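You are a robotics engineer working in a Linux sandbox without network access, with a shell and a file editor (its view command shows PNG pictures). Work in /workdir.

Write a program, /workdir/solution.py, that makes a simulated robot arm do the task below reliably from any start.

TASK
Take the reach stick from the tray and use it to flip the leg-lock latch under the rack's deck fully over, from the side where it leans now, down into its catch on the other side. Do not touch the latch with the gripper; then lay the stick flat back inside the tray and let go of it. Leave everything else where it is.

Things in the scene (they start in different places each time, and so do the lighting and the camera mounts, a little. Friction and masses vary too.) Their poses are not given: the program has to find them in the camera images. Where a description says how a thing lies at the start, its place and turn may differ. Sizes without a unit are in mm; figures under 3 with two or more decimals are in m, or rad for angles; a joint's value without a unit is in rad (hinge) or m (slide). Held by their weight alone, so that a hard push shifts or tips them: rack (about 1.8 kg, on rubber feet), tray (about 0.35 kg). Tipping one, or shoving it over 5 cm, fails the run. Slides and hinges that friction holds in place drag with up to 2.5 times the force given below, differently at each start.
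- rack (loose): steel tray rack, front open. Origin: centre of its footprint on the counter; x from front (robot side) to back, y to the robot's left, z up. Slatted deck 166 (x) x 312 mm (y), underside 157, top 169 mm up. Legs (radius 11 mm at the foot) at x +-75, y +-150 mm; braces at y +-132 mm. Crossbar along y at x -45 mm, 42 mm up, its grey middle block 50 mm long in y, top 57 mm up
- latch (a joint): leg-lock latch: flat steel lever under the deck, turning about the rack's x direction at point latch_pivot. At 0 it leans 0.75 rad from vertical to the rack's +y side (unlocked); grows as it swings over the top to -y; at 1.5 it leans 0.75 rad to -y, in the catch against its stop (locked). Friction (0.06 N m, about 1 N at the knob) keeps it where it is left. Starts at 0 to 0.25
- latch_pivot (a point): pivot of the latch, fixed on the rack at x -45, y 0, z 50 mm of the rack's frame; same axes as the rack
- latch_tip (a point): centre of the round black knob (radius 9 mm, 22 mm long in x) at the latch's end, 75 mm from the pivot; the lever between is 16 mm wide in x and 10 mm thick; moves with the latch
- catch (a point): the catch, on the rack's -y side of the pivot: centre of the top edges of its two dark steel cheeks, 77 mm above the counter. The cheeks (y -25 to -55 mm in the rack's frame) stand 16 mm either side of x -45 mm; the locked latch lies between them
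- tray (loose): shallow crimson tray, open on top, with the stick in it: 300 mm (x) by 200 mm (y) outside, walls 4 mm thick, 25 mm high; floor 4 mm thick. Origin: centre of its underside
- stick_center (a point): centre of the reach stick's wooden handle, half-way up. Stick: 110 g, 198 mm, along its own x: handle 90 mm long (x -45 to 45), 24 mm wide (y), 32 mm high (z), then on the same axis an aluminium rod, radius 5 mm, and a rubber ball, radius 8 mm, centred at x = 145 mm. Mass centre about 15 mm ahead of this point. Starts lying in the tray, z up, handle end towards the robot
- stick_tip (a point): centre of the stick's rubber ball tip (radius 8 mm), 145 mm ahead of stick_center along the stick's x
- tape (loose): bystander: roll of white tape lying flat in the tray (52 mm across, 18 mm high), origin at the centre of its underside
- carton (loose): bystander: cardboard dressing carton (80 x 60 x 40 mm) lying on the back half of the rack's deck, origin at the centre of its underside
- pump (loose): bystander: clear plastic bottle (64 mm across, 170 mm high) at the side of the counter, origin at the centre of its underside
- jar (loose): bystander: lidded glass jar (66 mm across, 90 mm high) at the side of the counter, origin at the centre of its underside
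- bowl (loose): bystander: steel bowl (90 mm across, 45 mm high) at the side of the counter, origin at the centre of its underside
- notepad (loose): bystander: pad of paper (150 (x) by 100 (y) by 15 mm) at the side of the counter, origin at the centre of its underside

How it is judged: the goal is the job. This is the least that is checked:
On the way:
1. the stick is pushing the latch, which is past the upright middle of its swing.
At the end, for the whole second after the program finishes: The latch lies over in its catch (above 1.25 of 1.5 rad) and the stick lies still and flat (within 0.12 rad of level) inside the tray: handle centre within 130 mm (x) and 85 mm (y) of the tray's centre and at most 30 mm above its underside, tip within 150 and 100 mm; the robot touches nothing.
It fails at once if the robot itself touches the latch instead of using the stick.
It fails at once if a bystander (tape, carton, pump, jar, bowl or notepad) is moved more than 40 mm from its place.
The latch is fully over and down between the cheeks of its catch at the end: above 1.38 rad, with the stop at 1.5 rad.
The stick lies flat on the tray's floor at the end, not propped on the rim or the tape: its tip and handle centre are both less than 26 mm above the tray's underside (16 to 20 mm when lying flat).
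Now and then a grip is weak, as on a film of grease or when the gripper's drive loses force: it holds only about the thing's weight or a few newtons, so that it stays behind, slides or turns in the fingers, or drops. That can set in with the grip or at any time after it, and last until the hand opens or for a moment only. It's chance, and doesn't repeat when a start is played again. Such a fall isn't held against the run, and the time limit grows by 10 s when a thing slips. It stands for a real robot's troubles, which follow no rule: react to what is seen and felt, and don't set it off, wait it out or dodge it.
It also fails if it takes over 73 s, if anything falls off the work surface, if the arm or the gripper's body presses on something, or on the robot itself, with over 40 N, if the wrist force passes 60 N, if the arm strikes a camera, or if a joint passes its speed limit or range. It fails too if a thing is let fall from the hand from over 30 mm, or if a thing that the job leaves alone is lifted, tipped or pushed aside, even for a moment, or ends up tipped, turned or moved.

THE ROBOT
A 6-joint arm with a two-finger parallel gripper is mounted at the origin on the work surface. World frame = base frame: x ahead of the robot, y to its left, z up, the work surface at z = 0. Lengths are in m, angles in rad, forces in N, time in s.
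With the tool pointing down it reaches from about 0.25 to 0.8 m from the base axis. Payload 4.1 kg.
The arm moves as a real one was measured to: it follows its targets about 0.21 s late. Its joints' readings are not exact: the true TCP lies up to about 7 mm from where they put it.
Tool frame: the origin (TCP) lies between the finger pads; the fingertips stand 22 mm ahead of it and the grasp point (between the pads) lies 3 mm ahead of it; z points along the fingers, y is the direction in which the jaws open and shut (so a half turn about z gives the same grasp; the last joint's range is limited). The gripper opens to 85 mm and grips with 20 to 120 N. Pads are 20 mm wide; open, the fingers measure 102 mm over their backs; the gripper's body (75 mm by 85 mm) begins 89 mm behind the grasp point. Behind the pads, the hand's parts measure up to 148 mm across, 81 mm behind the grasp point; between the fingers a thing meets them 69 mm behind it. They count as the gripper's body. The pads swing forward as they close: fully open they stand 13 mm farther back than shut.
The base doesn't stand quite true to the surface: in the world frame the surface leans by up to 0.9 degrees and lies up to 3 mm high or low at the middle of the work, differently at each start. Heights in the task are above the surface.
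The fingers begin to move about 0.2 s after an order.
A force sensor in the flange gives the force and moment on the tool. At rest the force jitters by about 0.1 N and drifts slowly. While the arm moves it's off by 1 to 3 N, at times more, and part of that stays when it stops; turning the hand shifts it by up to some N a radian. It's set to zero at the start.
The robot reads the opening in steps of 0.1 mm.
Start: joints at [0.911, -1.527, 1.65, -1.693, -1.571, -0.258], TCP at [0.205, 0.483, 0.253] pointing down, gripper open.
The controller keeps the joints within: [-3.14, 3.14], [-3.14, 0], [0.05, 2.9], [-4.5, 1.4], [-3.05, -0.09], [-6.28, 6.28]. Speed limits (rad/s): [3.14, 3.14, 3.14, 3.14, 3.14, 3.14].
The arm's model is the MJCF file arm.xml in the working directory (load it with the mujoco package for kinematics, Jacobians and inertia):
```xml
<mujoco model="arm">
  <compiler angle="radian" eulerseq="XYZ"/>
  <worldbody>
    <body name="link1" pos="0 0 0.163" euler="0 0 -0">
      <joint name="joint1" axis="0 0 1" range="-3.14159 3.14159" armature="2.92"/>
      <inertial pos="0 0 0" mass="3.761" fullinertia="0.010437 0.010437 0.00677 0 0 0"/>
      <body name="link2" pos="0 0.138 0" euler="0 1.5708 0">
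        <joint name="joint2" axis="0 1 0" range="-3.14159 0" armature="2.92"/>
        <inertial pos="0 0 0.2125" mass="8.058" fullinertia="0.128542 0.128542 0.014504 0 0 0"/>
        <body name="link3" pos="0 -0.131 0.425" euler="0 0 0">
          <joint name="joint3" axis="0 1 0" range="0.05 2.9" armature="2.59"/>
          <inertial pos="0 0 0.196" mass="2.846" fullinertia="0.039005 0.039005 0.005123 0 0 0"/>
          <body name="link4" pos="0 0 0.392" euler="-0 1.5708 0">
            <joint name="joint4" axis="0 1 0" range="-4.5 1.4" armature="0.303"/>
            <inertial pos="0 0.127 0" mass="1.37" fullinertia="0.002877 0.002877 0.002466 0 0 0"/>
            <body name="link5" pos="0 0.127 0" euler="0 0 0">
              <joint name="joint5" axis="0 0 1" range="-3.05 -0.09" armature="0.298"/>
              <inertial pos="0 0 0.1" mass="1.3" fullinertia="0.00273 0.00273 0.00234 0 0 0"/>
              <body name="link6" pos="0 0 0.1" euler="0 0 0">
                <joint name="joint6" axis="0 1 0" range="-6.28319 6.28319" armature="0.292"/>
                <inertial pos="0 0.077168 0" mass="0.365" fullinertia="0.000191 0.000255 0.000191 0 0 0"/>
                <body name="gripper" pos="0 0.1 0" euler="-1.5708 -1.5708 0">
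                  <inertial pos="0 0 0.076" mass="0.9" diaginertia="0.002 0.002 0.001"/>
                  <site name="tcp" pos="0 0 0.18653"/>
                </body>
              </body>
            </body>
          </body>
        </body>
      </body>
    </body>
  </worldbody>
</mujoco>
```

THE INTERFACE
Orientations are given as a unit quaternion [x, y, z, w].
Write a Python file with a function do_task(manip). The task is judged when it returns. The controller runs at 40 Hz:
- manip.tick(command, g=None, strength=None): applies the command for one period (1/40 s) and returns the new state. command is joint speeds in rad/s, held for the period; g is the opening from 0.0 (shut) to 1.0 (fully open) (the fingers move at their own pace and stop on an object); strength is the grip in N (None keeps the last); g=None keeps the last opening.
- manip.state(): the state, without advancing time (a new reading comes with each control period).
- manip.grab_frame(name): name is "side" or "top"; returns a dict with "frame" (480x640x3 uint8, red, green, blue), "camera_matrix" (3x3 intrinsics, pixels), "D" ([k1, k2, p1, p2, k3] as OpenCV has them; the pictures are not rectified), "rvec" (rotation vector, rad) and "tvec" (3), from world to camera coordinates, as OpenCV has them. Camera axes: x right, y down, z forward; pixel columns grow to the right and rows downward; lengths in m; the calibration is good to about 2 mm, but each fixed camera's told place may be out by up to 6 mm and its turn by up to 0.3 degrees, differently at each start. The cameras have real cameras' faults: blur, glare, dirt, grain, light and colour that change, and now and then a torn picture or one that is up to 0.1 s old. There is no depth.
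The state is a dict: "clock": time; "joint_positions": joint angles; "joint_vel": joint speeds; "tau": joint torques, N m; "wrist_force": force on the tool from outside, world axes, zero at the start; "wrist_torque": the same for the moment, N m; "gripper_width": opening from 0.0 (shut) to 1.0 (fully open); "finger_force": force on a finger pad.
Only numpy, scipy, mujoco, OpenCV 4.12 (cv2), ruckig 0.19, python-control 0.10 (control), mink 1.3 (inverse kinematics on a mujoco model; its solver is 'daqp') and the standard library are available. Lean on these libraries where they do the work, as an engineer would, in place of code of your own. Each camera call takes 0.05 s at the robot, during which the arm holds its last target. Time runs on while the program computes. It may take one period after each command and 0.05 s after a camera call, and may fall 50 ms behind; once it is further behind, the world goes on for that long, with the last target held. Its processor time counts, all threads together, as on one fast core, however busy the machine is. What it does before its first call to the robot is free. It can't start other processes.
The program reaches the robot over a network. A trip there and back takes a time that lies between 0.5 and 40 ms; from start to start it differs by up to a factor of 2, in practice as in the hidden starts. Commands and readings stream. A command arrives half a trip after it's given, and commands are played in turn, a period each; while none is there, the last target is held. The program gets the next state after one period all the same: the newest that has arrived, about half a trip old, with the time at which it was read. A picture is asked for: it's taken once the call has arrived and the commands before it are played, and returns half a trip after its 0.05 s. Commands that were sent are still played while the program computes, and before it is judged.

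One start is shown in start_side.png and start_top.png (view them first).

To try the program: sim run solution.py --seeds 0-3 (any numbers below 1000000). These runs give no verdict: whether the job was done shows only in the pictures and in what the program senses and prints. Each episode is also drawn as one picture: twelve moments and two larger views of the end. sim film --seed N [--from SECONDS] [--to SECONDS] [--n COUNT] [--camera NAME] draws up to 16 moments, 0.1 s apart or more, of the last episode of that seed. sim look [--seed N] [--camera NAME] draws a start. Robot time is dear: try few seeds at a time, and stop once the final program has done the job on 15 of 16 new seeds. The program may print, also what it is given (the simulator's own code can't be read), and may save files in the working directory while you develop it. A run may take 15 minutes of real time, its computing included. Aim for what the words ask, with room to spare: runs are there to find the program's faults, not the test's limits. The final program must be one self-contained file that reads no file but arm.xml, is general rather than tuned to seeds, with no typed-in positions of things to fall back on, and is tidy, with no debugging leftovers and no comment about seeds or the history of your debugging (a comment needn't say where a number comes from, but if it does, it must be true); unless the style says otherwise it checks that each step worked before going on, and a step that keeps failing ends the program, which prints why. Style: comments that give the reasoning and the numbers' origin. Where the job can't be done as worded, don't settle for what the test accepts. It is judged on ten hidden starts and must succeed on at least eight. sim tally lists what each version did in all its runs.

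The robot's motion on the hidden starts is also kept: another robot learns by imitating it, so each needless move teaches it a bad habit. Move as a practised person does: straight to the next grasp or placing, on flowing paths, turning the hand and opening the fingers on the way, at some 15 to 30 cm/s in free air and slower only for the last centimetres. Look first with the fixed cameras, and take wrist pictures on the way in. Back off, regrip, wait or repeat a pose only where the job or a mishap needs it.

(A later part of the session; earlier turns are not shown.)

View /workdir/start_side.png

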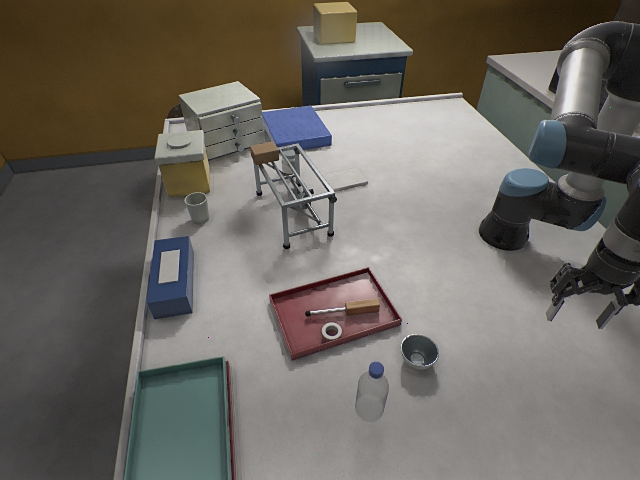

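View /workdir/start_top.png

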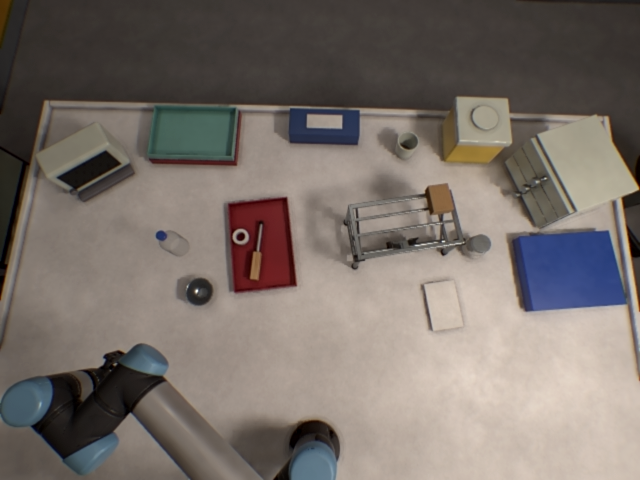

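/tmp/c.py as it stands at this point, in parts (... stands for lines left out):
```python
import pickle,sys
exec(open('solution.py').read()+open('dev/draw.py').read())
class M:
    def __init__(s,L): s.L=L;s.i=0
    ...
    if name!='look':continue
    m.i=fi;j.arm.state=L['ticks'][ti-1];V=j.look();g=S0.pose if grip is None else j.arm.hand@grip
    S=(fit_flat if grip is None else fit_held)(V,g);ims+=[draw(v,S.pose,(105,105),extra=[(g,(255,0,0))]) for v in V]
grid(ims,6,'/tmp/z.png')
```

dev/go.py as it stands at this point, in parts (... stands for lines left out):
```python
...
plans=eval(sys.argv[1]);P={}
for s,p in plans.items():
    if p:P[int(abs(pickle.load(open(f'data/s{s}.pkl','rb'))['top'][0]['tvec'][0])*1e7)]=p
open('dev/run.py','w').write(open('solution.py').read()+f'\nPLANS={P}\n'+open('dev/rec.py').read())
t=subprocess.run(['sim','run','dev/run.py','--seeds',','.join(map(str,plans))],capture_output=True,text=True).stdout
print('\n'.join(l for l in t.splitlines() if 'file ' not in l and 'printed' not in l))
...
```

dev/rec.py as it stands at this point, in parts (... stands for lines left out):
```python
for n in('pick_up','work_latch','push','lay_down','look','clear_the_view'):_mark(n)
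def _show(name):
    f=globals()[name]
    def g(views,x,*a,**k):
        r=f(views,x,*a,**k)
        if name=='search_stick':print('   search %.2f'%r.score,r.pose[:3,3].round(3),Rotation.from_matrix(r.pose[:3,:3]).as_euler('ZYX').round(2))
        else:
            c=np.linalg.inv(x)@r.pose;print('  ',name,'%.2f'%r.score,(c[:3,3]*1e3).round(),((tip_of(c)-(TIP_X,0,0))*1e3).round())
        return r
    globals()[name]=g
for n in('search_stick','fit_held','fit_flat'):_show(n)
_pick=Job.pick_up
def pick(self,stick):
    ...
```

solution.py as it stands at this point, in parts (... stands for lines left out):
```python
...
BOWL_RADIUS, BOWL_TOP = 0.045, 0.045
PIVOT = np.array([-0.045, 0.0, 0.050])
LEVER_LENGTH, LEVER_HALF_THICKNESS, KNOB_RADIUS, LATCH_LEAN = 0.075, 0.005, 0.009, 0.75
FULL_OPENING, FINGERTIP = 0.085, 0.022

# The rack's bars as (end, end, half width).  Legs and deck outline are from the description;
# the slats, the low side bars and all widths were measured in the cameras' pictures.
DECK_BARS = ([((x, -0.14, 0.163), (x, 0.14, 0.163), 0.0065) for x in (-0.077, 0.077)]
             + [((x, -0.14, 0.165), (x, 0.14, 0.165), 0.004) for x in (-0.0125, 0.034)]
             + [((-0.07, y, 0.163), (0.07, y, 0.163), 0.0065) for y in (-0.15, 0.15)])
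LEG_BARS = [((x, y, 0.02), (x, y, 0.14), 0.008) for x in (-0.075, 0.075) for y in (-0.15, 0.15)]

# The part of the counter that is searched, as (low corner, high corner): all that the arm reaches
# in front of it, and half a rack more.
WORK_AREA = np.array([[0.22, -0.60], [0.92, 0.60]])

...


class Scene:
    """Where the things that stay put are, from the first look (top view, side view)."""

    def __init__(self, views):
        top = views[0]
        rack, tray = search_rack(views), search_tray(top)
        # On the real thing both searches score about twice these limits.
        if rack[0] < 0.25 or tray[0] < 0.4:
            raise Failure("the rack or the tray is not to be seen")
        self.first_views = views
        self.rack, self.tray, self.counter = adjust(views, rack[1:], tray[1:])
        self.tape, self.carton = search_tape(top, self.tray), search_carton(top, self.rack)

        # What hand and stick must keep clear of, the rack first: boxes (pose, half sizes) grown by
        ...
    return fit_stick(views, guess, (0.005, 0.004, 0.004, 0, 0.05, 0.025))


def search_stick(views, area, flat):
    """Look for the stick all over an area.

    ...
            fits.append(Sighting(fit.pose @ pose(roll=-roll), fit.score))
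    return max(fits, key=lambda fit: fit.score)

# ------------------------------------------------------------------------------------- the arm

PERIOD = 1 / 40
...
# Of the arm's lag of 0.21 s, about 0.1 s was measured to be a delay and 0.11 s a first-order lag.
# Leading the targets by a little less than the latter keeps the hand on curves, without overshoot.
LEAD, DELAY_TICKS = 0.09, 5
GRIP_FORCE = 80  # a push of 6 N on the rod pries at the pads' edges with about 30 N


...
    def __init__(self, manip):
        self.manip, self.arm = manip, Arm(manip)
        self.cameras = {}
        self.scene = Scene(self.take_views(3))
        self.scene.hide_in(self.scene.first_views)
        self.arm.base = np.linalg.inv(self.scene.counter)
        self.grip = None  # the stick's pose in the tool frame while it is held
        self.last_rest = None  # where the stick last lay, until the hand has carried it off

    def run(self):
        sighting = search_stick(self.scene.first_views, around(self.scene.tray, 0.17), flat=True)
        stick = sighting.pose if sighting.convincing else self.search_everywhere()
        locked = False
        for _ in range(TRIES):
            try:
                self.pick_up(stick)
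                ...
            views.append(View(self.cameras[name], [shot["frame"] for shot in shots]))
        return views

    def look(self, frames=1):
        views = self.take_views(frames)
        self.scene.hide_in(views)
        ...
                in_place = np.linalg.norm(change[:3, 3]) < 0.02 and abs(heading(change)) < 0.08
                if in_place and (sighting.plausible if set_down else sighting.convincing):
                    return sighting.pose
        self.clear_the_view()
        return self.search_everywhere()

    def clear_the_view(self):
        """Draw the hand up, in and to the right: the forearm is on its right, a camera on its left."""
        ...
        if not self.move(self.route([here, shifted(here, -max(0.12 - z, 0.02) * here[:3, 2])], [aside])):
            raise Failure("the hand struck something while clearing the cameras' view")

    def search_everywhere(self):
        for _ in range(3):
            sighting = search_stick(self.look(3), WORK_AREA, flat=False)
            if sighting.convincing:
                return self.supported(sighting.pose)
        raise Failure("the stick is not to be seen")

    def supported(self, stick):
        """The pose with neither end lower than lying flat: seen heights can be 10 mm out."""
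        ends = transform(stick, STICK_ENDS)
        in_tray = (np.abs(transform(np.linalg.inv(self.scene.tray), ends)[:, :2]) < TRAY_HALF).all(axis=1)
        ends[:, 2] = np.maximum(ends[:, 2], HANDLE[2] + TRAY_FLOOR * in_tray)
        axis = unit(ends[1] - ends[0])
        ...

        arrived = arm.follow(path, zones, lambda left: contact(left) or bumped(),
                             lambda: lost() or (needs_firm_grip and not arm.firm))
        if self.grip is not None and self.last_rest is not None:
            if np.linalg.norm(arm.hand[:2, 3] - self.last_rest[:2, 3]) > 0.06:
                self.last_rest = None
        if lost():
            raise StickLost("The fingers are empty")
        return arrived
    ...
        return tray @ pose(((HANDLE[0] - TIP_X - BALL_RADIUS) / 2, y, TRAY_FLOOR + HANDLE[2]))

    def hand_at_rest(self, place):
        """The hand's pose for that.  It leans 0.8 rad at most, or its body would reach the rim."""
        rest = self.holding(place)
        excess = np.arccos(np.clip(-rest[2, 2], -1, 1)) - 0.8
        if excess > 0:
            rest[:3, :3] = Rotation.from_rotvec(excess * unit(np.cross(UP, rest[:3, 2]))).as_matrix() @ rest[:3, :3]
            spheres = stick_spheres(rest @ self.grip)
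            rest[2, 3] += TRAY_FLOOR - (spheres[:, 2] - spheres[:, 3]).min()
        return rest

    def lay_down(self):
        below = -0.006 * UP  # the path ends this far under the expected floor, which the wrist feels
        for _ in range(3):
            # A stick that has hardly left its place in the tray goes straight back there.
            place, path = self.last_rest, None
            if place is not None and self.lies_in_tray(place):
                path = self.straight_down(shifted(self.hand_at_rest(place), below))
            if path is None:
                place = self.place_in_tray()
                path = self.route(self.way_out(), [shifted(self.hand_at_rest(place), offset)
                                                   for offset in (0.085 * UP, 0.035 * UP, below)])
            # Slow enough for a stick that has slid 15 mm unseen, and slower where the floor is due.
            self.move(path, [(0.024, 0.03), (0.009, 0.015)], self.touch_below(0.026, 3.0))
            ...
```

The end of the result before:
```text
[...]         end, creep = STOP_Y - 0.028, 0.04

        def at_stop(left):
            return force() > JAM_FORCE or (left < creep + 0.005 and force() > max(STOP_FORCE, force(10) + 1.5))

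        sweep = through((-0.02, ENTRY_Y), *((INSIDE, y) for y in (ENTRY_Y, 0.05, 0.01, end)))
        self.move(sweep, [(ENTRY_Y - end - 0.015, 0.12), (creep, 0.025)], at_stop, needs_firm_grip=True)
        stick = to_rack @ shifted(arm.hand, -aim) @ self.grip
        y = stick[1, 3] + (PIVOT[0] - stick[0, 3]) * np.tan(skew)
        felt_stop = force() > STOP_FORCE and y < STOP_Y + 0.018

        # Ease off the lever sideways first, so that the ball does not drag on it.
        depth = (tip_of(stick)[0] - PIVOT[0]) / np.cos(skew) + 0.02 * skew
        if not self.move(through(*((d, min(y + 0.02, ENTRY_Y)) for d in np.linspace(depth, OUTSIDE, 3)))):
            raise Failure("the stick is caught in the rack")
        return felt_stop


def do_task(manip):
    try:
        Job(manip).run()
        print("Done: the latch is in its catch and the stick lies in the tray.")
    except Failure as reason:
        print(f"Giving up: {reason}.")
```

```bash
cd /workdir; cat > /tmp/c.py <<'E'
import pickle,sys
exec(open('solution.py').read()+open('dev/draw.py').read())
class M:
    def __init__(s,L): s.L=L;s.i=0
    def state(s): return s.L['ticks'][0]
    def grab_frame(s,n): f=s.L['frames'][s.i];s.i+=1;return f[2]
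ims=[]
for fn in sys.argv[1:]:
  L=pickle.load(open(f'data/{fn}.pkl','rb'));m=M(L);j=Job(m);prev=''
  for name,ti,fi,grip in L['marks']:
    if name=='look' and prev=='clear_the_view':
        m.i=fi;j.arm.state=L['ticks'][ti-1];V=j.look(3);import time;t=time.time()
        S=search_stick(V,WORK_AREA,False);ims+=[draw(v,S.pose,(105,105)) for v in V];print(fn,round(S.score,2),S.pose[:3,3].round(3),Rotation.from_matrix(S.pose[:3,:3]).as_euler('ZYX').round(2),round(time.time()-t,2))
    prev=name
grid(ims,6,'/tmp/z.png')
E
python /tmp/c.py f0 f11 f5 f9 f13 f2 f8 f4; sim tally | tail -3
```

View /tmp/z.png

```text
f0 0.27 [0.532 0.135 0.051] [ 0.42 -0.44  0.07] 0.41
f0 0.57 [0.49  0.104 0.015] [-0.05  0.11 -0.  ] 0.39
f11 0.2 [ 0.407 -0.247  0.029] [ 0.4  -0.21 -0.  ] 0.42
f5 0.6 [0.478 0.209 0.022] [ 0.04 -0.28  0.01] 0.41
f9 0.5 [0.521 0.248 0.027] [ 0.62 -0.21  0.  ] 0.41
f13 0.89 [ 0.449 -0.062  0.021] [-0.94 -0.13 -0.  ] 0.43
f2 0.99 [ 0.466 -0.187  0.023] [-0.4 -0.3  0. ] 0.39
f8 0.64 [ 0.373 -0.093  0.016] [-0.55  0.    0.  ] 0.42
f4 0.73 [ 0.496 -0.071  0.017] [-0.75  0.   -0.  ] 0.41
version 9, dev/run.py: 4 runs, on seeds 1-2,5,7; peak wrist force 11 N, highest fall 56 mm, largest shift of a thing to be left alone 1 mm
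version 10, dev/run.py: 4 runs, on seeds 0-1,4,11; peak wrist force 23 N, highest fall 68 mm, largest shift of a thing to be left alone 0 mm
The program as it stands hasn't run.
```

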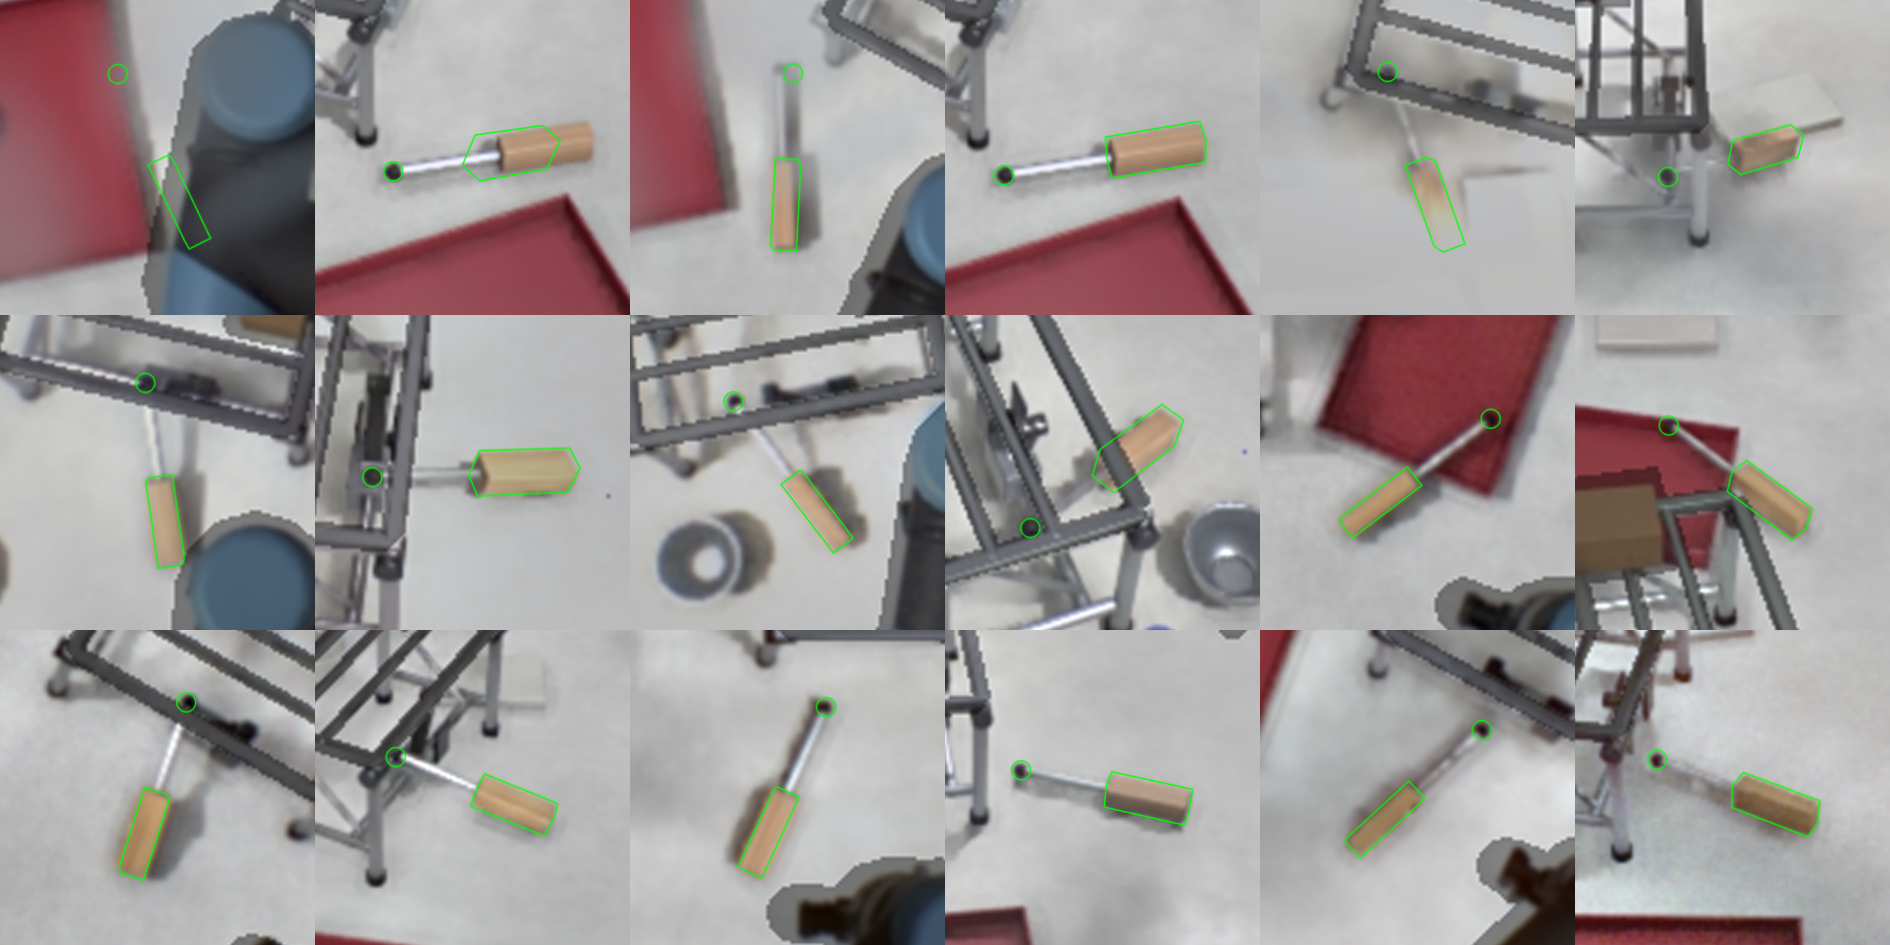

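```bash
cd /workdir; python - <<'E'
s=open('solution.py').read()
def rep(a,b):
    global s
    assert s.count(a)==1,(s.count(a),a); s=s.replace(a,b)
a=s.index('def search_stick');b=s.index('# ------------------------------------------------------------------------------------- the arm')
s=s[:a]+'''def guess_stick(view, area, spots):
    """The best level pose at any of the most handle-like spots of wood in an area of one view."""
    height, cell = TRAY_FLOOR + HANDLE[2], 0.004
    wood = view.camera.plan(np.clip(view.wood, -0.05, 0.15) * view.visible, height, cell, area)
    wood = cv2.GaussianBlur(wood, (0, 0), 2) - cv2.GaussianBlur(wood, (0, 0), 6)
    changes = np.array([(slide * np.cos(yaw), slide * np.sin(yaw), 0, 0, 0, yaw)
                        for yaw in np.radians(np.arange(0, 360, 3))
                        for slide in np.linspace(-0.03, 0.03, 7)])
    guesses = []
    for _ in range(spots):
        _, _, _, index = cv2.minMaxLoc(wood)
        cv2.circle(wood, index, round(HANDLE[0] / cell), -1, -1)
        guesses.append(best_of([view], pose((*(area[0] + np.array(index) * cell), height)), changes))
    return max(guesses, key=lambda guess: guess.score).pose


def search_fallen(views):
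    """Look all over for a stick that may lean or lie on its side; the pose has z up in any case."""
    fits = []
    for view in views:
        guess = guess_stick(view, WORK_AREA, 8)
        # One view leaves open how high each end lies along its line of sight, and may not show
        # which end has the rod.  The other view settles both.
        for T in (guess, guess @ pose(yaw=np.pi)):
            sight = transform(np.linalg.inv(T), view.camera.centre)
            changes = np.array([(*(rise * sight / sight[2]), 0, pitch, -pitch * sight[1] / sight[2])
                                for rise in np.arange(-0.008, 0.05, 0.004)
                                for pitch in np.arange(-0.6, 0.61, 0.04)])
            leaning = best_of(views, T, changes).pose
            for roll in (0, np.pi / 2):
                fit = fit_stick(views, leaning @ pose(roll=roll), (0.007, 0.007, 0.007, 0, 0.08, 0.08))
                fits.append(Sighting(fit.pose @ pose(roll=-roll), fit.score))
    return max(fits, key=lambda fit: fit.score)


'''+s[b:]
rep('''        self.scene = Scene(self.take_views(3))
        self.scene.hide_in(self.scene.first_views)
''','''        self.scene, self.first_stick = self.survey()
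''')
rep('''        sighting = search_stick(self.scene.first_views, around(self.scene.tray, 0.17), flat=True)
        stick = sighting.pose if sighting.convincing else self.search_everywhere()
        locked = False
''','''        stick, locked = self.first_stick, False
''')
rep('''    def look(self, frames=1):''','''    def survey(self):
        """The first look, from the start pose: the scene and the stick's pose in the tray."""
        for _ in range(3):
            self.cameras = {}
            views = self.take_views(3)
            rack, tray = search_rack(views), search_tray(views[0])
            if rack[0] < 0.25 or tray[0] < 0.4:  # the real things score about twice this
                continue
            scene = Scene(views, rack[1:], tray[1:])
            scene.hide_in(views)
            sighting = fit_flat(views, guess_stick(views[0], around(scene.tray, 0.17), 2))
            if sighting.convincing:
                return scene, sighting.pose
        raise Failure("the rack, the tray or the stick in it is not to be seen")

    def look(self, frames=1):''')
rep('''    """Where the things that stay put are, from the first look (top view, side view)."""

    def __init__(self, views):
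        top = views[0]
        rack, tray = search_rack(views), search_tray(top)
        # On the real thing both searches score about twice these limits.
        if rack[0] < 0.25 or tray[0] < 0.4:
            raise Failure("the rack or the tray is not to be seen")
        self.first_views = views
        self.rack, self.tray, self.counter = adjust(views, rack[1:], tray[1:])
''','''    """Where the things that stay put are."""

    def __init__(self, views, rack, tray):
        """views are the top and the side view; rack and tray are rough (x, y, yaw)."""
        self.first_views, top = views, views[0]
        self.rack, self.tray, self.counter = adjust(views, rack, tray)
''')
rep('''        self.clear_the_view()
        return self.search_everywhere()
''','''        for _ in range(3):
            self.clear_the_view()
            views = self.look(3)
            sighting = search_fallen(views)
            handle = transform(sighting.pose, np.linspace(-HANDLE, HANDLE, 9) * (1, 0, 0))
            # The side view alone cannot tell how far off the stick is.
            if sighting.convincing and views[0].camera.sample(views[0].visible, handle[None]).mean() > 0.6:
                return self.supported(sighting.pose)
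        raise Failure("the stick is not to be seen")
''')
a=s.index('    def search_everywhere');b=s.index('    def supported');s=s[:a]+s[b:]
rep("FULL_OPENING, FINGERTIP = 0.085, 0.022","FULL_OPENING = 0.085")
rep("the slats, the low side bars and all widths were measured","the slats' places and the widths were measured")
rep('''# The part of the counter that is searched, as (low corner, high corner): all that the arm reaches
# in front of it, and half a rack more.''','''# The part of the counter that is searched, as (low corner, high corner): from just inside the
# arm's reach (0.25 to 0.8 m) to just beyond it.''')
rep('''        if self.grip is not None and self.last_rest is not None:
            if np.linalg.norm(arm.hand[:2, 3] - self.last_rest[:2, 3]) > 0.06:
                self.last_rest = None
''','''        if self.last_rest is not None and self.grip is not None:
            carried_off = np.linalg.norm(arm.hand[:2, 3] - self.last_rest[:2, 3]) > 0.06
            self.last_rest = None if carried_off else self.last_rest
''')
rep('''"""The hand's pose for that.  It leans 0.8 rad at most, or its body would reach the rim."""''','''"""The hand's pose for laying the stick at a place, leaning no more than clears the rim."""''')
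rep('''            rest[:3, :3] = Rotation.from_rotvec(excess * unit(np.cross(UP, rest[:3, 2]))).as_matrix() @ rest[:3, :3]
''','''            righting = Rotation.from_rotvec(excess * unit(np.cross(UP, rest[:3, 2])))
            rest[:3, :3] = righting.as_matrix() @ rest[:3, :3]
''')
rep("GRIP_FORCE = 80  # a push of 6 N on the rod pries at the pads' edges with about 30 N","GRIP_FORCE = 80  # 9 N on the rod, 93 mm from pads 20 mm wide, pries them apart with about 40 N")
open('solution.py','w').write(s)
r=open('dev/rec.py').read().replace("name=='search_stick'","name=='search_fallen'").replace("'search_stick','fit_held'","'search_fallen','fit_held'").replace("def g(views,x,*a,**k):\n        r=f(views,x,*a,**k)","def g(views,*a,**k):\n        r=f(views,*a,**k);x=a and a[0]")
open('dev/rec.py','w').write(r)
E
awk 'length>110{print FILENAME":"FNR": "length}' solution.py; python -m pyflakes solution.py 2>&1 | head; sed -n 255,480p solution.py
```

```bash
cd /workdir; sed -n 480,900p solution.py | sed -n '/^# -* the arm/,/def lies_in_tray/p'
```

```text
solution.py:280: 115
solution.py:831: 113
solution.py:922: 112
solution.py:1183: 111
    """Match a brown rectangle on the deck."""
    area, height = around(rack, 0.18), DECK_TOP + CARTON[2]
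    x, y = template_grid(0.07, cell, heading(rack))
    beyond = np.maximum(np.abs(x) - CARTON[0], np.abs(y) - CARTON[1])
    template = contrast_template(beyond < 0, (beyond > 0) & (beyond < 0.015))
    _, x, y = best_match(top.camera.plan(np.maximum(top.wood, 0), height, cell, area), template, cell, area)
    return pose((x, y, height), heading(rack))


def search_bowl(top, cell=0.004):
    """Match the bowl's round rim; None if there is no such circle."""
    x, y = template_grid(BOWL_RADIUS + 0.01, cell)
    rim = np.abs(np.hypot(x, y) - BOWL_RADIUS) < 0.005
    radial = rim * np.exp(2j * np.arctan2(y, x)) / rim.sum()
    directions = edge_directions(top, BOWL_TOP, cell)
    response = sum(cv2.filter2D(np.float32(part(directions)), -1, np.float32(part(radial)))
                   for part in (np.real, np.imag))
    _, score, _, index = cv2.minMaxLoc(response)
    return on_counter(*(WORK_AREA[0] + np.array(index) * cell), 0) if score > 0.5 else None


def search_pump(top, cell=0.003):
    """The pump, by its cap: the bluest spot of a cap's size.  None if there is no such spot."""
    blue = -top.camera.plan(top.wood, PUMP_TOP, cell)
    count, labels, stats, centres = cv2.connectedComponentsWithStats(np.uint8(blue > 0.12))
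    spots = [i for i in range(1, count) if 0.015 < min(stats[i, 2:4]) * cell and max(stats[i, 2:4]) * cell < 0.055]
    if not spots:
        return None
    return on_counter(*(WORK_AREA[0] + cell * centres[max(spots, key=lambda i: blue[labels == i].mean())]), 0)


def tray_outline(camera, tray):
    """The edges that bound the tray in a picture: a wall's foot if it faces the camera, else its top."""
    eye = transform(np.linalg.inv(tray), camera.centre)[:2]
    corners = np.array([(1, -1), (1, 1), (-1, 1), (-1, -1), (1, -1)]) * TRAY_HALF
    edges = []
    for a, b in zip(corners, corners[1:]):
        middle = (a + b) / 2
        z = 0.0 if (eye - middle) @ middle > 0 else TRAY_RIM
        edges.append(((*(0.92 * a + 0.08 * b), z), (*(0.08 * a + 0.92 * b), z), 0.0))
    return edges


def measure_lines(view, thing, lines, reach):
    """Find short pieces of a thing's lines in a picture, within reach pixels of where they belong.

    A line with a width is a bar, found by its two edges; one without is the tray's outline, found
    where the red ends.  Returns the pieces' middles in the thing's frame, their normals in the
    picture, and how far along these they were seen.
    """
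    camera, step = view.camera, 0.25
    offsets = np.arange(-reach, reach + step / 2, step)
    found = []
    for a, b, half_width in lines:
        ends = np.linspace(a, b, 1 + round(np.linalg.norm(np.subtract(b, a)) / 0.04))
        for start, end in zip(ends, ends[1:]):
            points = transform(thing, np.linspace(start, end, 9))
            uv = camera.project(points)
            if np.linalg.norm(uv[-1] - uv[0]) < 4:  # seen end on
                continue
            normal = unit((uv[-1] - uv[0])[::-1] * (1, -1))
            if normal @ (uv[4] - camera.project(thing[:3, 3])) < 0:
                normal = -normal

            def slope(image, shift):
                across = offsets[:, None] + shift + (-0.7, 0.7)
                grid = (uv[:, None] + across.reshape(-1, 1) * normal).astype(np.float32)
                profile = cv2.remap(image, grid, None, cv2.INTER_LINEAR).mean(axis=0)
                return profile[1::2] - profile[::2]

            if half_width:
                half = half_width * camera.K[0, 0] / transform(camera.from_world, points[4])[2]
                response = np.sqrt(np.abs(slope(view.grey, -half) * slope(view.grey, half)))
            else:
                response = -slope(view.red, 0)
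            best = response.argmax()
            if response[best] > 0.03 and 0 < best < len(offsets) - 1:
                found.append([*(start + end) / 2, *normal, uv[4] @ normal + offsets[best]])
    found = np.reshape(found, (-1, 6))
    return found[:, :3], found[:, 3:5], found[:, 5]


def adjust(views, rack, tray):
    """Fit rack and tray, each (x, y, yaw), to both pictures and correct the cameras with them.

    The cameras' told poses are out by up to 6 mm and 0.3 degrees, and the counter by up to 3 mm
    and 0.9 degrees; half of each serves as its spread.  The corrections take in the counter's
    error, so afterwards both cameras agree on the counter's frame.  Returns the poses of rack and
    tray in it, and its own pose in the world.
    """
    middle = pose(((rack[0] + tray[0]) / 2, (rack[1] + tray[1]) / 2, 0))
    from_middle = np.linalg.inv(middle)
    spread = np.array(([0.003] * 3 + [np.radians(0.15)] * 3) * 2 + [0.0015] + [np.radians(0.45)] * 2)

    def unpack(p):
        errors = p[6:] * spread
        counter = middle @ pose((0, 0, errors[12]), 0, *errors[13:]) @ from_middle
        corrections = [pose(e[:3], *e[3:]) @ view.camera.from_world @ counter
                       @ np.linalg.inv(view.camera.from_world)
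                       for view, e in zip(views, (errors[:6], errors[6:12]))]
        return (on_counter(*p[:3]), on_counter(*p[3:6]), counter), corrections

    def residuals(p, pieces):
        things, corrections = unpack(p)
        misses = []
        for (v, t), (points, normals, seen) in pieces.items():
            uv = views[v].camera.project(transform(things[t], points), corrections[v])
            miss = (uv * normals).sum(axis=1) - seen
            misses.append(np.sign(miss) * np.sqrt(np.log1p((miss / 0.7) ** 2)))  # Cauchy's loss
        return np.concatenate([*misses, p[6:]])

    p = np.concatenate([rack, tray, np.zeros(len(spread))])
    told = [view.camera.from_world for view in views]
    for reach in (5, 3, 2):
        things, corrections = unpack(p)
        pieces = {}
        for v, view in enumerate(views):
            view.camera.from_world = corrections[v] @ told[v]
            pieces[v, 0] = measure_lines(view, things[0], DECK_BARS + LEG_BARS, reach)
            pieces[v, 1] = measure_lines(view, things[1], tray_outline(view.camera, things[1]), reach)
            view.camera.from_world = told[v]
        p = least_squares(residuals, p, args=(pieces,), x_scale="jac", max_nfev=10, ftol=1e-3).x
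    things, corrections = unpack(p)
    for view, correction in zip(views, corrections):
        view.camera.from_world = correction @ view.camera.from_world
    return things



class Scene:
    """Where the things that stay put are."""

    def __init__(self, views, rack, tray):
        """views are the top and the side view; rack and tray are rough (x, y, yaw)."""
        self.first_views, top = views, views[0]
        self.rack, self.tray, self.counter = adjust(views, rack, tray)
        self.tape, self.carton = search_tape(top, self.tray), search_carton(top, self.rack)

        # What hand and stick must keep clear of, the rack first: boxes (pose, half sizes) grown by
        # a radius.  The notepad lies below the stick's way and the jar beside it, so they have none.
        self.obstacles = [(self.rack, (*RACK_HALF, DECK_TOP), 0), (self.carton, CARTON, 0.005),
                          (self.tape, (TAPE_RADIUS, TAPE_RADIUS, TAPE_TOP), 0)]
        x, y = TRAY_HALF - 0.002
        for side in (-1, 1):
            self.obstacles += [(self.tray @ pose((side * x, 0, 0)), (0.002, y, TRAY_RIM), 0),
                               (self.tray @ pose((0, side * y, 0)), (x, 0.002, TRAY_RIM), 0)]
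        pump, bowl = search_pump(top), search_bowl(top)
        if pump is not None:
            self.obstacles.append((pump, (0, 0, PUMP_TOP - 0.02), PUMP_RADIUS))
        if bowl is not None:
            self.obstacles.append((bowl, (BOWL_RADIUS - 0.01, BOWL_RADIUS - 0.01, BOWL_TOP - 0.01), 0.01))

    def hide_in(self, views):
        """Mark what the deck covers, and the carton, which has the colour of the stick's handle."""
        for view in views:
            view.hide(transform(self.carton, box_corners(CARTON + (0.008, 0.008, 0.003))))
            for a, b, half_width in DECK_BARS:
                view.hide_rod(*transform(self.rack, (a, b)), half_width + 0.001)

    def gaps(self, poses, spheres):
        """The gap between each obstacle (rows) and a body of spheres at each pose (columns)."""
        poses = np.asarray(poses)
        centres = poses[:, None, :3, 3] + np.einsum("nij,kj->nki", poses[:, :3, :3], spheres[:, :3])
        gaps = []
        for T, half, radius in self.obstacles:
            beyond = np.abs(transform(np.linalg.inv(T), centres)) - half
            distance = np.linalg.norm(np.maximum(beyond, 0), axis=2) + np.minimum(beyond.max(axis=2), 0)
            gaps.append((distance - radius - spheres[:, 3]).min(axis=1))
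        return np.array(gaps)

    def latch_is_over(self, views):
        """Whether the latch's dark shape has newly appeared on the side of the catch.

        Its angle shows only to about 0.2 rad; the last bit is for the wrist to feel.
        """
        angles = np.arange(0, 1.75, 0.05)
        lever = pose((0, 0, LEVER_LENGTH / 2)), (0.008, LEVER_HALF_THICKNESS, LEVER_LENGTH / 2)
        knob = pose((0, 0, LEVER_LENGTH)), (0.011, 0.8 * KNOB_RADIUS, 0.8 * KNOB_RADIUS)
        evidence = np.zeros(len(angles))
        for before, now in zip(self.first_views, views):
            # A patch of 40 pixels, drawn four times as fine.
            centre = now.camera.project(transform(self.rack, PIVOT + (0, 0, 0.04)))
            was, seen, visible = (
                cv2.resize(cv2.getRectSubPix(image, (40, 40), tuple(centre)), None, fx=4, fy=4)
                for image in (before.grey, now.grey, now.visible))
            shapes = np.zeros((len(angles), *was.shape), np.uint8)
            for shape, angle in zip(shapes, angles):
                latch = self.rack @ pose(PIVOT, roll=angle - LATCH_LEAN)
                for T, half in (lever, knob):
                    uv = (now.camera.project(transform(latch @ T, box_corners(half))) - centre) * 4 + 79.5
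                    cv2.fillConvexPoly(shape, cv2.convexHull(np.int32(uv + 0.5)), 1)
            dark = np.percentile(seen[shapes.any(axis=0)], 3) + 0.08
            gain = ((seen - was) ** 2 - np.maximum(seen - dark, 0) ** 2) * visible
            evidence += np.tensordot(shapes, gain) / 16
        return evidence.max() > 0.5 and angles[evidence.argmax()] > 1.25


# ----------------------------------------------------------------------------------- the stick

def stick_scores(view, places, turns):
    """The evidence in a view for each of many poses of the stick, from -0.3 to 0.7.

    Handle, rod and ball each match from 0 to 1: about 0.75 at the true pose and 0.1 where there is
    nothing.  They count by how far they exceed 0.3, so a hidden part is neither for nor against.
    """
    camera, axis = view.camera, turns[:, :, 0]
    sight = unit(camera.centre - places)
    across = unit(np.cross(axis, sight))  # across the stick in the picture
    directions = np.stack([axis, across, np.cross(sight, across)], axis=1)

    def at(image, x, y, z=0.0):
        offsets = np.stack(np.broadcast_arrays(x, y, z), axis=-1)
        return camera.sample(image, places[:, None] + offsets @ directions)

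    # Handle: wood 3 mm inside its outline and none 3 mm outside.
    half_width = np.abs(np.einsum("ni,nij->nj", across, turns)) @ HANDLE[:, None]
    slant = np.abs(np.einsum("ni,nij->nj", sight, turns)) + 1e-6
    half_length = HANDLE[0] + slant[:, :1] * (HANDLE[1:] / slant[:, 1:]).min(axis=1, keepdims=True)
    u = np.array([-0.8, -0.4, 0, 0.4, 0.8] * 2 + [-1, -1, -1, 1, 1, 1])
    v = np.array([-1] * 5 + [1] * 5 + [-0.5, 0, 0.5] * 2)
    inner, outer = ((u * (half_length + d * (np.abs(u) == 1)), v * (half_width + d * (np.abs(v) == 1)))
                    for d in (-0.003, 0.003))
    handle = (at(view.wooden, *inner) - at(view.wooden, *outer)) / 2
    handle_shows = at(view.visible, *inner) * at(view.visible, *outer)

    # Rod: its colour differs from what lies on either side.
```

```text
# ------------------------------------------------------------------------------------- the arm

PERIOD = 1 / 40
FREE_SPEED, ACCELERATION = 0.28, 1.0
TURN_RADIUS = 0.17  # a turn of the hand counts as the path of a point this far from its axis
# Of the arm's lag of 0.21 s, about 0.1 s was measured to be a delay and 0.11 s a first-order lag.
# Leading the targets by a little less than the latter keeps the hand on curves, without overshoot.
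LEAD, DELAY_TICKS = 0.09, 5
GRIP_FORCE = 80  # 9 N on the rod, 93 mm from pads 20 mm wide, pries them apart with about 40 N


class Path:
    """A smooth curve of poses: a cubic B-spline with the given poses as its control points."""

    def __init__(self, poses):
        self.first = Rotation.from_matrix(poses[0][:3, :3])
        controls = [[*T[:3, 3], *(Rotation.from_matrix(T[:3, :3]) * self.first.inv()).as_rotvec()]
                    for T in poses]
        degree = min(3, len(poses) - 1)
        knots = np.r_[[0] * degree, np.linspace(0, 1, len(poses) - degree + 1), [1] * degree]
        self.spline = BSpline(knots, controls, degree)
        self.nodes = np.linspace(0, 1, 600)
        self.steps = np.diff(self.spline(self.nodes), axis=0) * ([1] * 3 + [TURN_RADIUS] * 3)
        self.distances = np.r_[0, np.cumsum(np.linalg.norm(self.steps, axis=1) + 1e-12)]
        self.length = self.distances[-1]

    def at(self, distances):
        """The poses at these distances along the path."""
        points = self.spline(np.interp(distances, self.distances, self.nodes))
        poses = np.tile(np.eye(4), (len(points), 1, 1))
        poses[:, :3, :3] = (Rotation.from_rotvec(points[:, 3:]) * self.first).as_matrix()
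        poses[:, :3, 3] = points[:, :3]
        return poses

    def weights(self, distances):
        """The share of each control pose (columns) in the poses at these distances (rows)."""
        nodes = np.interp(distances, self.distances, self.nodes)
        return BSpline.design_matrix(nodes, self.spline.t, self.spline.k).toarray()

    def schedule(self, zones):
        """The distance to have covered at each tick; zones are (distance before the end, speed)."""
        lengths = np.diff(self.distances)
        bends = np.linalg.norm(np.diff(self.steps / lengths[:, None], axis=0), axis=1) / lengths[1:]
        squares = np.r_[0, np.minimum(FREE_SPEED ** 2, ACCELERATION / (bends + 1e-6)), 0]
        for before_end, speed in zones:
            slow = self.distances >= self.length - before_end
            squares[slow] = np.minimum(squares[slow], speed ** 2)
        # The square of the speed may change by 2 a per unit of distance, forwards and backwards.
        ramp = 2 * ACCELERATION * self.distances
        squares = np.minimum.accumulate(squares - ramp) + ramp
        squares = np.minimum.accumulate((squares + ramp)[::-1])[::-1] - ramp
        speeds = np.sqrt(np.maximum(squares, 1e-12))
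        times = np.r_[0, np.cumsum(2 * lengths / (speeds[1:] + speeds[:-1]))]
        ticks = np.arange(-2, times[-1] / PERIOD + 4)
        # A running mean over 7 ticks limits the jerk.
        return uniform_filter1d(np.interp(ticks * PERIOD, times, self.distances), 7, mode="nearest")


class Arm:
    """Moves the hand along paths, works the gripper and keeps the wrist's recent readings."""

    def __init__(self, manip):
        self.manip = manip
        self.base = np.eye(4)  # the robot's pose on the counter, once the cameras have told it
        self.model = mujoco.MjModel.from_xml_path("arm.xml")
        self.state = manip.state()
        self.target = np.array(self.state["joint_positions"], float)  # what the controller was told
        self.planned = mink.Configuration(self.model, self.target.copy())
        self.sensed = mink.Configuration(self.model, self.target.copy())
        self.reach = mink.FrameTask("tcp", "site", position_cost=1.0, orientation_cost=0.3)
        self.limits = [mink.ConfigurationLimit(self.model)]
        self.opening = FULL_OPENING  # as ordered
        self.wrenches = [np.zeros(6)]

    def frame(self, configuration, name, kind):
        return self.base @ configuration.get_transform_frame_to_world(name, kind).as_matrix()

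    @property
    def goal(self):
        """The hand's pose at the end of what has been commanded."""
        return self.frame(self.planned, "tcp", "site")

    @property
    def hand(self):
        """The hand's pose as the joints' readings put it."""
        self.sensed.update(np.array(self.state["joint_positions"], float))
        return self.frame(self.sensed, "tcp", "site")

    @property
    def width(self):
        return self.state["gripper_width"] * FULL_OPENING

    @property
    def firm(self):
        return self.state["finger_force"] > GRIP_FORCE / 2

    def wrench(self, ticks=2, ago=0):
        """The wrist's force and moment, averaged over some ticks that ended some ticks ago."""
        end = max(len(self.wrenches) - ago, 1)
        return np.mean(self.wrenches[max(end - ticks, 0):end], axis=0)

    def tick(self, joints=None):
        """Let one period pass while steering to the given joint angles, or else the planned ones."""
        speeds = ((self.planned.q if joints is None else joints) - self.target) / PERIOD
        speeds /= max(1.0, np.abs(speeds).max() / 2.5)  # the joints' limit is 3.14
        self.target += speeds * PERIOD
        self.state = self.manip.tick(speeds, self.opening / FULL_OPENING, GRIP_FORCE)
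        self.wrenches.append(np.r_[self.state["wrist_force"], self.state["wrist_torque"]])

    def steer(self, T):
        before = self.planned.q
        self.reach.set_target(mink.SE3.from_matrix(np.linalg.inv(self.base) @ T))
        for _ in range(2):
            velocity = mink.solve_ik(self.planned, [self.reach], PERIOD, "daqp", 1e-5, limits=self.limits)
            self.planned.integrate_inplace(velocity, PERIOD)
        if np.linalg.norm(self.goal[:3, 3] - T[:3, 3]) > 0.005:
            raise Failure("the path leaves the arm's reach")
        self.tick(self.planned.q + (self.planned.q - before) * LEAD / PERIOD)

    def follow(self, path, zones, contact, trouble):
        """Move along a path; True if its end was reached.

        If contact(distance left) says yes the arm halts at once; if trouble() does, it brakes gently.
        """
        steps = np.r_[np.diff(path.schedule(zones), prepend=0), np.zeros(DELAY_TICKS)]
        distances, step, braking = [0.0] * DELAY_TICKS, 0.0, False
        for scheduled in steps:
            braking = braking or trouble()
            step = np.clip(step - ACCELERATION * PERIOD ** 2, 0, scheduled) if braking else scheduled
            distances.append(distances[-1] + step)
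            self.steer(path.at(distances[-1:])[0])
            if contact(path.length - distances[-1 - DELAY_TICKS]):
                self.halt()
                return False
            if braking and distances[-1] == distances[-1 - DELAY_TICKS]:
                break
        return not braking

    def halt(self):
        """Take the target back to where the arm is, so that it does not run on after it."""
        self.planned.update(np.array(self.state["joint_positions"], float))
        self.tick()

    def wait(self, done, seconds):
        """Hold still until done() or for some seconds; says whether done() came true."""
        for _ in range(round(seconds / PERIOD)):
            if done():
                return True
            self.tick()
        return done()

    def hide_in(self, views):
        """Mark what the arm covers in the views, by rods a little thicker than its links."""
        hand = self.hand
        upper, fore, wrist1, wrist2 = (self.frame(self.sensed, f"link{i}", "body") for i in range(2, 6))
        spread = self.width / 2
        rods = [(upper, (0, 0, 0), (0, 0, 0.425), 0.07), (fore, (0, 0.13, 0), (0, 0, 0), 0.07),
                (fore, (0, 0, 0), (0, 0, 0.392), 0.055), (wrist1, (0, -0.01, 0), (0, 0.127, 0), 0.05),
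                (wrist2, (0, 0, -0.02), (0, 0, 0.1), 0.048), (hand, (0, 0, -0.3), (0, 0, -0.12), 0.046)]
        for side in (-1, 1):
            rods += [(hand, (0, side * 0.02, -0.09), (0, side * (spread + 0.028), -0.06), 0.022),
                     (hand, (0, side * (spread + 0.02), -0.06), (0, side * (spread + 0.008), -0.025), 0.02),
                     (hand, (0, side * (spread + 0.004), -0.02), (0, side * (spread + 0.004), 0.012), 0.013)]
        for view in views:
            for T, a, b, radius in rods:
                view.hide_rod(transform(T, a), transform(T, b), radius)


def hand_spheres(opening):
    """The hand and the wrist as spheres in the tool frame: rows of (x, y, z, radius)."""
    spheres = [(0, 0, -0.12, 0.05), (0, 0, -0.18, 0.045), (0, 0, -0.26, 0.06)]
    for side in (-1, 1):
        spheres += [(0, side * (opening / 2 + 0.002), 0.01, 0.012),
                    (0, side * (opening / 2 + 0.008), -0.025, 0.02), (0, side * 0.046, -0.072, 0.028)]
    return np.array(spheres)


def stick_spheres(stick):
    """The stick at a pose, in the same form."""
    x = np.r_[np.linspace(-0.033, 0.033, 3), np.linspace(0.065, TIP_X, 5)]
    radii = np.where(x < HANDLE[0], 0.018, BALL_RADIUS)
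    return np.c_[transform(stick, np.outer(x, (1, 0, 0))), radii]

# ------------------------------------------------------------------------------------- the job

UP = np.array([0, 0, 1.0])
TRIES, LAST_START = 5, 55.0  # a try takes up to 18 s of the 73 allowed
CLEARANCE = 0.025  # on free paths; the cameras' and the arm's errors may add up to about half of it
BUMP_FORCE = 15.0  # a change of the wrist force within 0.4 s; the sensor's own stays under 5 N

OPENING = 0.062  # leaves 19 mm beside the handle, yet keeps the fingers off the tape and the walls
GRASP_RISE = 0.017  # of the TCP over the stick's axis: the fingertips stay 11 mm off the floor
# With a sound grip the errors of arm and cameras put the ball up to about 8 mm off its place.
# The push allows for up to this much; more counts as a slip.
SLIP = 0.016

# The push, in the rack's frame.  A level sweep takes the latch all the way over if the rod clears
# the cheeks (77 + 5 mm) and meets the locked knob on its flank (up to about 112 mm).
ROD_HEIGHT = 0.097
ENTRY_Y = 0.088  # the unlocked knob reaches out to 60 mm, the brace in to about 127 mm
STOP_Y = ((ROD_RADIUS + LEVER_HALF_THICKNESS) / np.cos(LATCH_LEAN)
          - (ROD_HEIGHT - PIVOT[2]) * np.tan(LATCH_LEAN))  # of the rod against the locked lever
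# How far the ball is beyond the latch's plane.  Outside, the deck's edge (at -38 mm) is just too
# far away to hide it from the side camera.
INSIDE, OUTSIDE = 0.037, -0.09
# Friction takes up to about 4 N with the lever upright and under 3 N near the catch.  The rack's
# 18 N of weight on rubber feet hold against both limits.
STOP_FORCE, JAM_FORCE = 4.2, 7.0


class Job:
    """The steps of the task, each with its check."""

    def __init__(self, manip):
        self.manip, self.arm = manip, Arm(manip)
        self.cameras = {}
        self.scene, self.first_stick = self.survey()
        self.arm.base = np.linalg.inv(self.scene.counter)
        self.grip = None  # the stick's pose in the tool frame while it is held
        self.last_rest = None  # where the stick last lay, until the hand has carried it off

    def run(self):
        stick, locked = self.first_stick, False
        for _ in range(TRIES):
            try:
                self.pick_up(stick)
                locked = locked or self.work_latch()
                self.lay_down()
                self.rise(0.09 if locked else 0.04)
                stick = self.find_stick(set_down=True)
            except StickLost as reason:
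                print(f"{reason}; looking for the stick.")
                self.open_hand()
                stick = self.find_stick(set_down=False)
            if locked and self.lies_in_tray(stick):
                return
            if self.arm.state["clock"] > LAST_START:
                break
        raise Failure("the stick does not come to lie flat in the tray" if locked else "the latch does not lock")

    # Looking

    def take_views(self, frames):
        views = []
        for name in ("top", "side"):
            shots = [self.manip.grab_frame(name) for _ in range(frames)]
            if name not in self.cameras:
                self.cameras[name] = Camera(shots[0])
            views.append(View(self.cameras[name], [shot["frame"] for shot in shots]))
        return views

    def survey(self):
        """The first look, from the start pose: the scene and the stick's pose in the tray."""
        for _ in range(3):
            self.cameras = {}
            views = self.take_views(3)
            rack, tray = search_rack(views), search_tray(views[0])
            if rack[0] < 0.25 or tray[0] < 0.4:  # the real things score about twice this
                continue
            scene = Scene(views, rack[1:], tray[1:])
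            scene.hide_in(views)
            sighting = fit_flat(views, guess_stick(views[0], around(scene.tray, 0.17), 2))
            if sighting.convincing:
                return scene, sighting.pose
        raise Failure("the rack, the tray or the stick in it is not to be seen")

    def look(self, frames=1):
        views = self.take_views(frames)
        self.scene.hide_in(views)
        self.arm.hide_in(views)
        return views

    def check_grip(self, views):
        """The held stick's pose as seen, or None if it has slipped; the grip then follows suit."""
        expected = self.arm.hand @ self.grip
        for second_look in (False, True):  # a single picture may be torn or stale
            sighting = fit_held(self.look(3) if second_look else views, expected)
            change = np.linalg.inv(expected) @ sighting.pose
            along, _, up = tip_of(change) - (TIP_X, 0, 0)
            if sighting.plausible and np.hypot(along, up) < SLIP and abs(change[2, 0]) < 0.2:
                return sighting.pose
        if not sighting.convincing:  # hidden or in glare: the fingers and the wrist must do alone
            return expected
        print("The stick has slipped in the fingers.")
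        self.grip = self.grip @ pose(change[:3, 3] * (1, 0, 1), 0, -np.arcsin(change[2, 0]))
        return None

    def find_stick(self, set_down):
        """The stick's pose: confirmed where it last lay in the tray, or else searched for."""
        rest = self.last_rest
        if rest is not None and self.lies_in_tray(rest):
            for frames in (1, 3):
                sighting = fit_flat(self.look(frames), rest)
                change = np.linalg.inv(rest) @ sighting.pose
                # To the side camera, a stick propped on something looks turned.
                in_place = np.linalg.norm(change[:3, 3]) < 0.02 and abs(heading(change)) < 0.08
                if in_place and (sighting.plausible if set_down else sighting.convincing):
                    return sighting.pose
        for _ in range(3):
            self.clear_the_view()
            views = self.look(3)
            sighting = search_fallen(views)
            handle = transform(sighting.pose, np.linspace(-HANDLE, HANDLE, 9) * (1, 0, 0))
            # The side view alone cannot tell how far off the stick is.
            if sighting.convincing and views[0].camera.sample(views[0].visible, handle[None]).mean() > 0.6:
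                return self.supported(sighting.pose)
        raise Failure("the stick is not to be seen")
```

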